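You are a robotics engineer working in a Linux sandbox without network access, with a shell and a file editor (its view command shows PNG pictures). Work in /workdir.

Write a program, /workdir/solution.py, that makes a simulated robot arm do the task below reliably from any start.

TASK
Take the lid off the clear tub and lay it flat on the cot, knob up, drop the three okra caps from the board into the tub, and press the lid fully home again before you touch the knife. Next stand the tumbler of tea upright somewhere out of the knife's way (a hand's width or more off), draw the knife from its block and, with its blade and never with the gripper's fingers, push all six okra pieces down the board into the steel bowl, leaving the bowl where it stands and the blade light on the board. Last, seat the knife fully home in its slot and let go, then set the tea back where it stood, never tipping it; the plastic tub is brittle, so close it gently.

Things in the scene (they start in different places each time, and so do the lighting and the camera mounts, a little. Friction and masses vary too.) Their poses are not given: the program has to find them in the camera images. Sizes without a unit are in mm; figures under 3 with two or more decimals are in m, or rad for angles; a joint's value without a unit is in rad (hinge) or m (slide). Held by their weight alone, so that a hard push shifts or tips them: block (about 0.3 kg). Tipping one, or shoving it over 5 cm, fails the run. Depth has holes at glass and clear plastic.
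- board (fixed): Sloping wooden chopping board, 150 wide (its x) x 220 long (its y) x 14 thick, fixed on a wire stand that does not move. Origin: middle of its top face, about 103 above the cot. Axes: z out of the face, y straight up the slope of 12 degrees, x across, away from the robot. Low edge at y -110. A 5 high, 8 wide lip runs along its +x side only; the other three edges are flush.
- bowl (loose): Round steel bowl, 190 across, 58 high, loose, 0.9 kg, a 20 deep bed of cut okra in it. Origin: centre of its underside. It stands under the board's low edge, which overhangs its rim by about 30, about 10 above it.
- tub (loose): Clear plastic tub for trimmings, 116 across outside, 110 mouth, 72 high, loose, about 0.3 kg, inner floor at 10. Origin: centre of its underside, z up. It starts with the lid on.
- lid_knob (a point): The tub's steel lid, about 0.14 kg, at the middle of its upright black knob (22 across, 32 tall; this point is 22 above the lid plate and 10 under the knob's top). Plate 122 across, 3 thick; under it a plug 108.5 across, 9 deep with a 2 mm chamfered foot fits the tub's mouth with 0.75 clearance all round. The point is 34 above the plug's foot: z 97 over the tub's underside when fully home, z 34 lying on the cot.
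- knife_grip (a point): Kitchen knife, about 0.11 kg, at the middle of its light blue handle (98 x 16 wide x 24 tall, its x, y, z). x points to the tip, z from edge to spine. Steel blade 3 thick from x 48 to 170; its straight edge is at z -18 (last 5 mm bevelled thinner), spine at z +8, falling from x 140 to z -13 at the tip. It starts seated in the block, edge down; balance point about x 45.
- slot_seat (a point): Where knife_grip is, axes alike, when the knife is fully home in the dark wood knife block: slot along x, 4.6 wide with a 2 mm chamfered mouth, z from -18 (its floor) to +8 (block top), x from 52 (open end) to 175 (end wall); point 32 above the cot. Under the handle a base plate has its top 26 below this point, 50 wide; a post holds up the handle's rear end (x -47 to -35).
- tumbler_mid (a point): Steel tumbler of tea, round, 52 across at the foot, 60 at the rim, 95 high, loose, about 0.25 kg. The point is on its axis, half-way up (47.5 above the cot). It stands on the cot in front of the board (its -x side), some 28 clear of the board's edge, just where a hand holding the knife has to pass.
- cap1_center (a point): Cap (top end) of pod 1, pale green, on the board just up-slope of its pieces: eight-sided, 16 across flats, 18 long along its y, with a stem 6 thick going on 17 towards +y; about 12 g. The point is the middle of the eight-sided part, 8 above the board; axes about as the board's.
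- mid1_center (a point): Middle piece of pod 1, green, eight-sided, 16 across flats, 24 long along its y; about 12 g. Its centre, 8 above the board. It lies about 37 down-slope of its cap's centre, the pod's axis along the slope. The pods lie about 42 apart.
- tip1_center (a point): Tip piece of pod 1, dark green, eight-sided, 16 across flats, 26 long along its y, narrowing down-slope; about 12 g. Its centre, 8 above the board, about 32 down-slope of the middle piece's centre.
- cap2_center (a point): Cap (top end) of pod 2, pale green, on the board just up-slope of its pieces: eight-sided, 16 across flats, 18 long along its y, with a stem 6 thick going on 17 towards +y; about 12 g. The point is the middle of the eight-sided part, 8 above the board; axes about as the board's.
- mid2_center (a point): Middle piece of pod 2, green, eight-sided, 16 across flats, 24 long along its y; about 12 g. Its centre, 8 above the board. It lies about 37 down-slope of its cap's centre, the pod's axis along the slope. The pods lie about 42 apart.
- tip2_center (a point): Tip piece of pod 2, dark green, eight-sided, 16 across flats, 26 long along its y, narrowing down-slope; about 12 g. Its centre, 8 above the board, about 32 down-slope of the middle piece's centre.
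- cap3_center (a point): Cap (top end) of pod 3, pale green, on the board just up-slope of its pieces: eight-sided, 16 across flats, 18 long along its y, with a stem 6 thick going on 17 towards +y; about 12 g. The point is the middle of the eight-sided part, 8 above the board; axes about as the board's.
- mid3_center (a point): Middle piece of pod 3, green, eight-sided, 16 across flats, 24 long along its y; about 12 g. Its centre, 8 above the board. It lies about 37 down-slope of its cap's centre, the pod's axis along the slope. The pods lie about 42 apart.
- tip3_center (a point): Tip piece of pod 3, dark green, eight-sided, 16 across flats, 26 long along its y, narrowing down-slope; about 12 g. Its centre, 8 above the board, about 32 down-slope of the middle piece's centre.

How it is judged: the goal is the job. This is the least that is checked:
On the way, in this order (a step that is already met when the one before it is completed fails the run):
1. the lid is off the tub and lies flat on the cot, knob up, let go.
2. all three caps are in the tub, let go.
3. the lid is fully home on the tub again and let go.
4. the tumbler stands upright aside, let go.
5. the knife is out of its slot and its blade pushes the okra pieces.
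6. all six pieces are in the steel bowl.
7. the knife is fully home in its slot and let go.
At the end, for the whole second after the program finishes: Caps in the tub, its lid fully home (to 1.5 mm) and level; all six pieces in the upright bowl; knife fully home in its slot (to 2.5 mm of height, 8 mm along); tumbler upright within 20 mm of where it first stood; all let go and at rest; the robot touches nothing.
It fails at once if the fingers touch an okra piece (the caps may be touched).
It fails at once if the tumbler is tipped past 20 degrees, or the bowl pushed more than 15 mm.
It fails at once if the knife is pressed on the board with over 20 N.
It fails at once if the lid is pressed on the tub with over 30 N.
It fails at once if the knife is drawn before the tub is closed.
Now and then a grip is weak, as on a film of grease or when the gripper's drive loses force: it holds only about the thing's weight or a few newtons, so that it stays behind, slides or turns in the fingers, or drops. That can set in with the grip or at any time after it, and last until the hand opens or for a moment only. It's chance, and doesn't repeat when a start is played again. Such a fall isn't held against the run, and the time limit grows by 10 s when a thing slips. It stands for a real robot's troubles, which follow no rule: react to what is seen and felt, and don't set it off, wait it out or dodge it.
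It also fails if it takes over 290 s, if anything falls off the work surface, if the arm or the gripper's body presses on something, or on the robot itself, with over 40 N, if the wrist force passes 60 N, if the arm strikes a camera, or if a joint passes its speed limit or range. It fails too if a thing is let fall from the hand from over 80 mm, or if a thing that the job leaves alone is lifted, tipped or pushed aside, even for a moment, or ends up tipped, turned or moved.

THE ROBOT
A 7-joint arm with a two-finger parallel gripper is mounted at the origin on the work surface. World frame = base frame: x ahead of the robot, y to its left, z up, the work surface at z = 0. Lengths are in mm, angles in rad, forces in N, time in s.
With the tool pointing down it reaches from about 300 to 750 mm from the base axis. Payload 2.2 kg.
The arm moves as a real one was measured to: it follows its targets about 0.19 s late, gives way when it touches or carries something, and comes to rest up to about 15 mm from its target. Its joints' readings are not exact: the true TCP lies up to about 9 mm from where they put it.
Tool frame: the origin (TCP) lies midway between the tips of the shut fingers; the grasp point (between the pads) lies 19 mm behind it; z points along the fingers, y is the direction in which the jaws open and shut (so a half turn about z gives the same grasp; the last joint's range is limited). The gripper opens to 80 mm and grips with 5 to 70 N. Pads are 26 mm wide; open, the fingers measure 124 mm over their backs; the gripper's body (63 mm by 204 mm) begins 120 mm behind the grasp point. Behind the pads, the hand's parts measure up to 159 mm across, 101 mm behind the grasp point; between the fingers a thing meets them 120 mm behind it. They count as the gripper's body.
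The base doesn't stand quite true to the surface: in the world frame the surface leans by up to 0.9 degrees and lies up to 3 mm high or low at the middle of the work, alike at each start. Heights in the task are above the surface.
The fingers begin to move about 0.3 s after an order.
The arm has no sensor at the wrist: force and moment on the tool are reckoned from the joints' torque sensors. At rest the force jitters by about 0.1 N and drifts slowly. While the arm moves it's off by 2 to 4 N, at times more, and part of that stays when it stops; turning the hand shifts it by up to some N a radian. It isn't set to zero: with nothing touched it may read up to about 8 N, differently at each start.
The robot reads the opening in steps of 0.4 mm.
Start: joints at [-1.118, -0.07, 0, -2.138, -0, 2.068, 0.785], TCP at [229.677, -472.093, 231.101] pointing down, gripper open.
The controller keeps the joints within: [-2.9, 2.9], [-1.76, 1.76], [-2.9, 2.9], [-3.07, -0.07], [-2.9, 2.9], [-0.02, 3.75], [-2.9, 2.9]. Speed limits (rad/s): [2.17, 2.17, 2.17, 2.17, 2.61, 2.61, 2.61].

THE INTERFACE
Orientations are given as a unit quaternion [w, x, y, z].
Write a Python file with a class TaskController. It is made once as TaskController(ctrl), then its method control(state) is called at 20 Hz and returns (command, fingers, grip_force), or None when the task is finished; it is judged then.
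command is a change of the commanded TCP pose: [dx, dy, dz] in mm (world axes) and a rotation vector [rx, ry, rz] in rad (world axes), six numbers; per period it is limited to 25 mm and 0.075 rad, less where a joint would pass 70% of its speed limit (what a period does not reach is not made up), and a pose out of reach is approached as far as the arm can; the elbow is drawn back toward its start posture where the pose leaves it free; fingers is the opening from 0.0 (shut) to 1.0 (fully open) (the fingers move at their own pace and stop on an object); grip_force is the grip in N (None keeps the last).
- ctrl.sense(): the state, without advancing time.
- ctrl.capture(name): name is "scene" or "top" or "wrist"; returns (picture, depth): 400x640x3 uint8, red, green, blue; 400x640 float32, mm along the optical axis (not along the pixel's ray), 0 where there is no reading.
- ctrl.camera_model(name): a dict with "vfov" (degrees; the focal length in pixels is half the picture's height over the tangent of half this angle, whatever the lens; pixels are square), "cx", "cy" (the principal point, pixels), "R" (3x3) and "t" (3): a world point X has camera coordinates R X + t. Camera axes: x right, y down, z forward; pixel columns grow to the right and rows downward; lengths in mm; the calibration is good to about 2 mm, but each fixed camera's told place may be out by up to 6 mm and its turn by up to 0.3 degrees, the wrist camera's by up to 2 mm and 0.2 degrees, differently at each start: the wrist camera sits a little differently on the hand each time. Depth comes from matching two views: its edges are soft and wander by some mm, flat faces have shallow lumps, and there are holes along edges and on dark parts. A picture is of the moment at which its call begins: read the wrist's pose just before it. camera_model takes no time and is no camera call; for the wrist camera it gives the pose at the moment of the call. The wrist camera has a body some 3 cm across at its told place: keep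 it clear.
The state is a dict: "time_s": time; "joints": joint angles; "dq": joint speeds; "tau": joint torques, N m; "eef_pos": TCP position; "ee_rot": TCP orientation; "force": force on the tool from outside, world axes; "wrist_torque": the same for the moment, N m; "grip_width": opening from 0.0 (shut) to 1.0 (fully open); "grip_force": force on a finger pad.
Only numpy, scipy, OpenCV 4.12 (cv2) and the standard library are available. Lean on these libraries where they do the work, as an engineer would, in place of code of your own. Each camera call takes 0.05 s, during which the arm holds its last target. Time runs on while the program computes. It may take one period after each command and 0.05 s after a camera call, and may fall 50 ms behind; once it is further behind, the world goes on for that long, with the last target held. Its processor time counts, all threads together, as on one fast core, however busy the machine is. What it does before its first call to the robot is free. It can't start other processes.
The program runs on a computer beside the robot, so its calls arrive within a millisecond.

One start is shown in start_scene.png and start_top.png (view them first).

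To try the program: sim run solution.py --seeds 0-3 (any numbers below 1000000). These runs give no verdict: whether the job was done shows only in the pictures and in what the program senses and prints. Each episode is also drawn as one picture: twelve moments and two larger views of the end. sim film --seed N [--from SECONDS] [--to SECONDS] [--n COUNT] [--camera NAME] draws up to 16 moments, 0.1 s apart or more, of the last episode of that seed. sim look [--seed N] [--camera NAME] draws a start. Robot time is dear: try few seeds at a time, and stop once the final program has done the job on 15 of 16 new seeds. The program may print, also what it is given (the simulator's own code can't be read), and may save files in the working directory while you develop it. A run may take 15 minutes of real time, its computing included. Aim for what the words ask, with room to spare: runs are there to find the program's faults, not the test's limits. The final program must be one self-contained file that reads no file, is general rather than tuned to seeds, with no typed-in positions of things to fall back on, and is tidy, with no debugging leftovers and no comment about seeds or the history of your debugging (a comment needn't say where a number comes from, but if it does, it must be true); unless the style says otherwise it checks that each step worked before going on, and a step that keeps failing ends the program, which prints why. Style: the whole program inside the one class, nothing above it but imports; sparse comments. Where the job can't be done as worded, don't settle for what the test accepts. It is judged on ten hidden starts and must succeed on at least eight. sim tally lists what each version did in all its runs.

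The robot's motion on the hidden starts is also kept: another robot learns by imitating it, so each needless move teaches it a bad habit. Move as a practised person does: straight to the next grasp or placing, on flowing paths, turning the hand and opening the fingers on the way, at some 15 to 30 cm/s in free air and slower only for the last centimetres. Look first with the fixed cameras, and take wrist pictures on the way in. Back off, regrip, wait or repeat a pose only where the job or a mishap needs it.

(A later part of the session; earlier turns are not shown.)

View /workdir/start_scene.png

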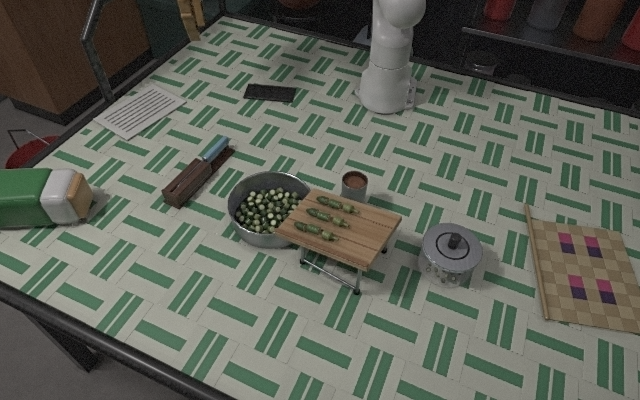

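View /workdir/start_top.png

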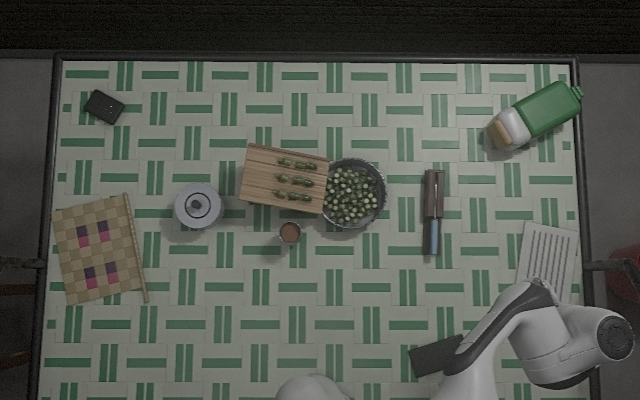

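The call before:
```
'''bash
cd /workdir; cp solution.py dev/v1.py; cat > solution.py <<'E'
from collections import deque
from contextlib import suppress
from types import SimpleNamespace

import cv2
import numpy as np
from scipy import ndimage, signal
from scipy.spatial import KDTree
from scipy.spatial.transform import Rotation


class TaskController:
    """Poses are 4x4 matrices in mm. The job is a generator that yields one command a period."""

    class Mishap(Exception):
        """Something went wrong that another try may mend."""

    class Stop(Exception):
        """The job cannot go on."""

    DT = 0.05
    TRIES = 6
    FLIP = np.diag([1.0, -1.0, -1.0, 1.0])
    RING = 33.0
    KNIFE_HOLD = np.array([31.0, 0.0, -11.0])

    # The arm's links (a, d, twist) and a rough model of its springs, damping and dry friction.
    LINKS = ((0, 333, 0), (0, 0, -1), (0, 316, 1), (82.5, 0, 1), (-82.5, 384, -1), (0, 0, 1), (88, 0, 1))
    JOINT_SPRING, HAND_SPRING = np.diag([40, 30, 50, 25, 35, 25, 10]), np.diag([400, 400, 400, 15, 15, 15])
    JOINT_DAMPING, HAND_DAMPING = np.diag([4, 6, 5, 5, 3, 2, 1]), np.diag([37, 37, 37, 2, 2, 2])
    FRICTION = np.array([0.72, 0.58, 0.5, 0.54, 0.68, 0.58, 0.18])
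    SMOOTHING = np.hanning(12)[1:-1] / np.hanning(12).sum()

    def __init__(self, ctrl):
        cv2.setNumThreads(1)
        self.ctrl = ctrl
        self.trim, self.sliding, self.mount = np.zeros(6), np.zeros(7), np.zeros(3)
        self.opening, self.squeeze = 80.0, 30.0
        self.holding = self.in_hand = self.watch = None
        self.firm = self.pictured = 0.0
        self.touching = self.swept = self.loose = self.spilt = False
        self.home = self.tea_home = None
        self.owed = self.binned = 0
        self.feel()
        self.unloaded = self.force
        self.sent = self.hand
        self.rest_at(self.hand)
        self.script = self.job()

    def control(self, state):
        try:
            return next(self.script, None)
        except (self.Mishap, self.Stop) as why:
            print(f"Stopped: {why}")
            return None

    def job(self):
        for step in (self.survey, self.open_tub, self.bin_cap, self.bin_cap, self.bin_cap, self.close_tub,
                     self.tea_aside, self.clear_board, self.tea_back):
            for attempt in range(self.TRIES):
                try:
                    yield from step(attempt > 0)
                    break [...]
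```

```text
0 [-41.   8.   0.   7.  41.   8.] 0.18
1 [-43.   5.  -2.   7.  43.   5.] 1.86
2 [-41.   8.   2.   8.  42.   7.] 0.79
3 [-42.   7.   1.   8.  42.   8.] 0.45
4 [-43.   6.   0.   6.  44.   5.] 0.67
5 [-41.   8.  -1.   8.  42.   9.] 0.24
6 [-41.   6.   0.   7.  42.   7.] -0.2
7 [-40.   6.   1.   6.  43.   7.] 1.59
seated [-0.286  0.    -1.596 -0.    -0.019 -0.   ]
seated [-0.512  0.     0.617  0.     0.001  0.   ]
seated [-0.928 -0.     0.138 -0.    -0.001 -0.   ]
46 [-22.714   0.     11.908   0.     -0.005  -0.   ] 0.003
47 [-22.274  -0.     11.484   0.     -0.005  -0.   ] 0.004
48 [-22.266   0.     11.556   0.     -0.004  -0.   ] 0.004
49 [-22.146   0.     11.011   0.     -0.009   0.   ] 0.003
50 [-22.26   -0.     11.408  -0.     -0.004  -0.   ] 0.004
51 [-22.479   0.     11.976  -0.      0.002   0.   ] 0.004
52 [-22.029   0.     11.03    0.     -0.009  -0.   ] 0.004
53 [-22.058   0.     11.263   0.     -0.006  -0.   ] 0.004
54 [-22.385   0.     11.476  -0.     -0.004   0.   ] 0.004
55 [-22.358  -0.     11.277   0.     -0.007  -0.   ] 0.004
56 [-22.293  -0.     11.579   0.     -0.002   0.   ] 0.004
57 [-22.191   0.     11.565  -0.     -0.007  -0.   ] 0.004
58 [-22.405  -0.     11.797  -0.     -0.001  -0.   ] 0.004
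59 [-22.178   0.     11.197   0.     -0.008  -0.   ] 0.003
60 [-22.107   0.     10.845   0.     -0.011  -0.   ] 0.004
61 [-22.186   0.     11.519  -0.     -0.003  -0.   ] 0.004
62 [-22.594  -0.     11.899   0.     -0.     -0.   ] 0.004
63 [-22.431  -0.     11.607  -0.     -0.003   0.   ] 0.004
64 [-22.464   0.     11.552  -0.     -0.003   0.   ] 0.003
65 [-22.285   0.     11.182   0.     -0.007  -0.   ] 0.004
66 [-21.855   0.     11.238  -0.     -0.007   0.   ] 0.004
67 [-22.283   0.     11.37    0.     -0.004   0.   ] 0.003
68 [-22.273   0.     11.217  -0.     -0.007   0.   ] 0.003
69 [-22.417  -0.     11.635   0.     -0.003  -0.   ] 0.003
70 [-22.346   0.     11.9    -0.     -0.005  -0.   ] 0.003
71 [-22.336  -0.     12.176   0.     -0.001   0.   ] 0.003
tea [-0.     0.    29.07   0.005  0.004  0.   ]
tea [ 0.     0.    29.085  0.004  0.001  0.   ]
tea [-0.     0.    29.047  0.007  0.007  0.   ]
tea [-0.     0.    29.05   0.005  0.005  0.   ]
tea [ 0.     0.    29.058  0.008  0.006  0.   ]
tea [ 0.    -0.    29.341  0.012  0.002  0.   ]
tea [ 0.    -0.    29.286  0.012  0.002  0.   ]
tea [ 0.     0.    29.338  0.012  0.001  0.   ]
tea [-0.     0.    29.298  0.016 -0.    -0.   ]
tea [ 0.     0.    29.317  0.014  0.002  0.   ]
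tea [-0.     0.    29.293  0.011 -0.002 -0.   ]
tum [456.015  33.926   5.149  -0.018  -0.023   0.   ]
tum [455.85   32.987   4.514  -0.019  -0.021   0.   ]
tum [455.275  33.065   3.982  -0.019  -0.02    0.   ]
tum [455.413  34.541   3.681  -0.016  -0.019   0.   ]
tum [347.941 136.473  -0.155  -0.02   -0.016   0.   ]
tum cannot see the tumbler's rim
tum [348.993 138.675   1.349  -0.017  -0.02    0.   ]
tum [348.706 140.322   1.096  -0.012  -0.02    0.   ]
1 2 [ 534.91  -362.037   81.248   -0.025   -0.008    0.   ]
1 3 [ 535.397 -361.424   82.137   -0.023   -0.008    0.   ]
1 4 [ 536.166 -360.94    82.742   -0.025   -0.012    0.   ]
1 5 [ 536.117 -359.087   82.708   -0.023   -0.01     0.   ]
1 12 166.0 [-0.359 -1.433] 0
1 13 139.0 [-0.15  -0.617] 0
1 14 104.0 [ 0.645 -0.481] 0
1 18 166.0 [-0.412 -1.444] 1
1 19 140.0 [-0.049 -0.759] 1
1 20 98.0 [ 0.728 -0.363] 1
1 24 166.0 [-0.368 -1.433] 2
1 25 143.0 [ 0.088 -0.794] 2
1 26 99.0 [ 0.747 -0.345] 2
1 27 120.0 [ 0.528 -0.199] 3
1 28 113.0 [ 1.203 -0.13 ] 3
1 29 82.0 [1.411 1.493] 3
1 30 24.0 [1.857 3.147] 4
2 2 [ 541.898 -329.205   82.331   -0.027   -0.002    0.   ]
2 3 [ 542.636 -327.977   83.179   -0.026   -0.007    0.   ]
2 4 [ 544.053 -327.539   83.828   -0.027   -0.01     0.   ]
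2 5 [ 544.533 -325.05    83.436   -0.027   -0.01     0.   ]
2 12 166.0 [-1.562 -1.141] 0
2 13 140.0 [-1.088 -0.803] 0
2 14 98.0 [-0.201 -0.424] 0
2 18 165.0 [-1.532 -1.273] 1
2 19 142.0 [-1.125 -0.914] 1
2 20 99.0 [-0.333 -0.505] 1
2 24 165.0 [-1.607 -1.373] 2
2 25 137.0 [-1.105 -0.806] 2
2 26 94.0 [-0.407 -0.391] 2
2 27 89.0 [-0.461 -0.111] 3
3 2 [531.642 322.414  76.69   -0.013  -0.024   0.   ]
3 3 [532.218 323.482  77.272  -0.015  -0.029   0.   ]
3 4 [532.351 324.092  77.625  -0.015  -0.032   0.   ]
3 5 [531.587 326.402  78.022  -0.014  -0.029   0.   ]
3 12 165.0 cannot see the tub's rim 0
3 13 134.0 [ 0.605 -2.286] 0
3 14 97.0 [-0.104 -1.621] 0
3 18 167.0 cannot see the tub's rim 0
3 19 133.0 [ 0.729 -2.334] 1
3 20 92.0 [-0.177 -1.334] 1
3 24 164.0 cannot see the tub's rim 0
3 25 134.0 [ 0.64  -2.278] 2
3 26 89.0 [-0.201 -1.101] 2
3 27 85.0 [-0.403 -1.106] 3
3 28 112.0 [-0.612 -2.22 ] 2
3 29 79.0 [-1.358 -1.574] 1
3 30 21.0 [-2.685 -0.556] 1
```

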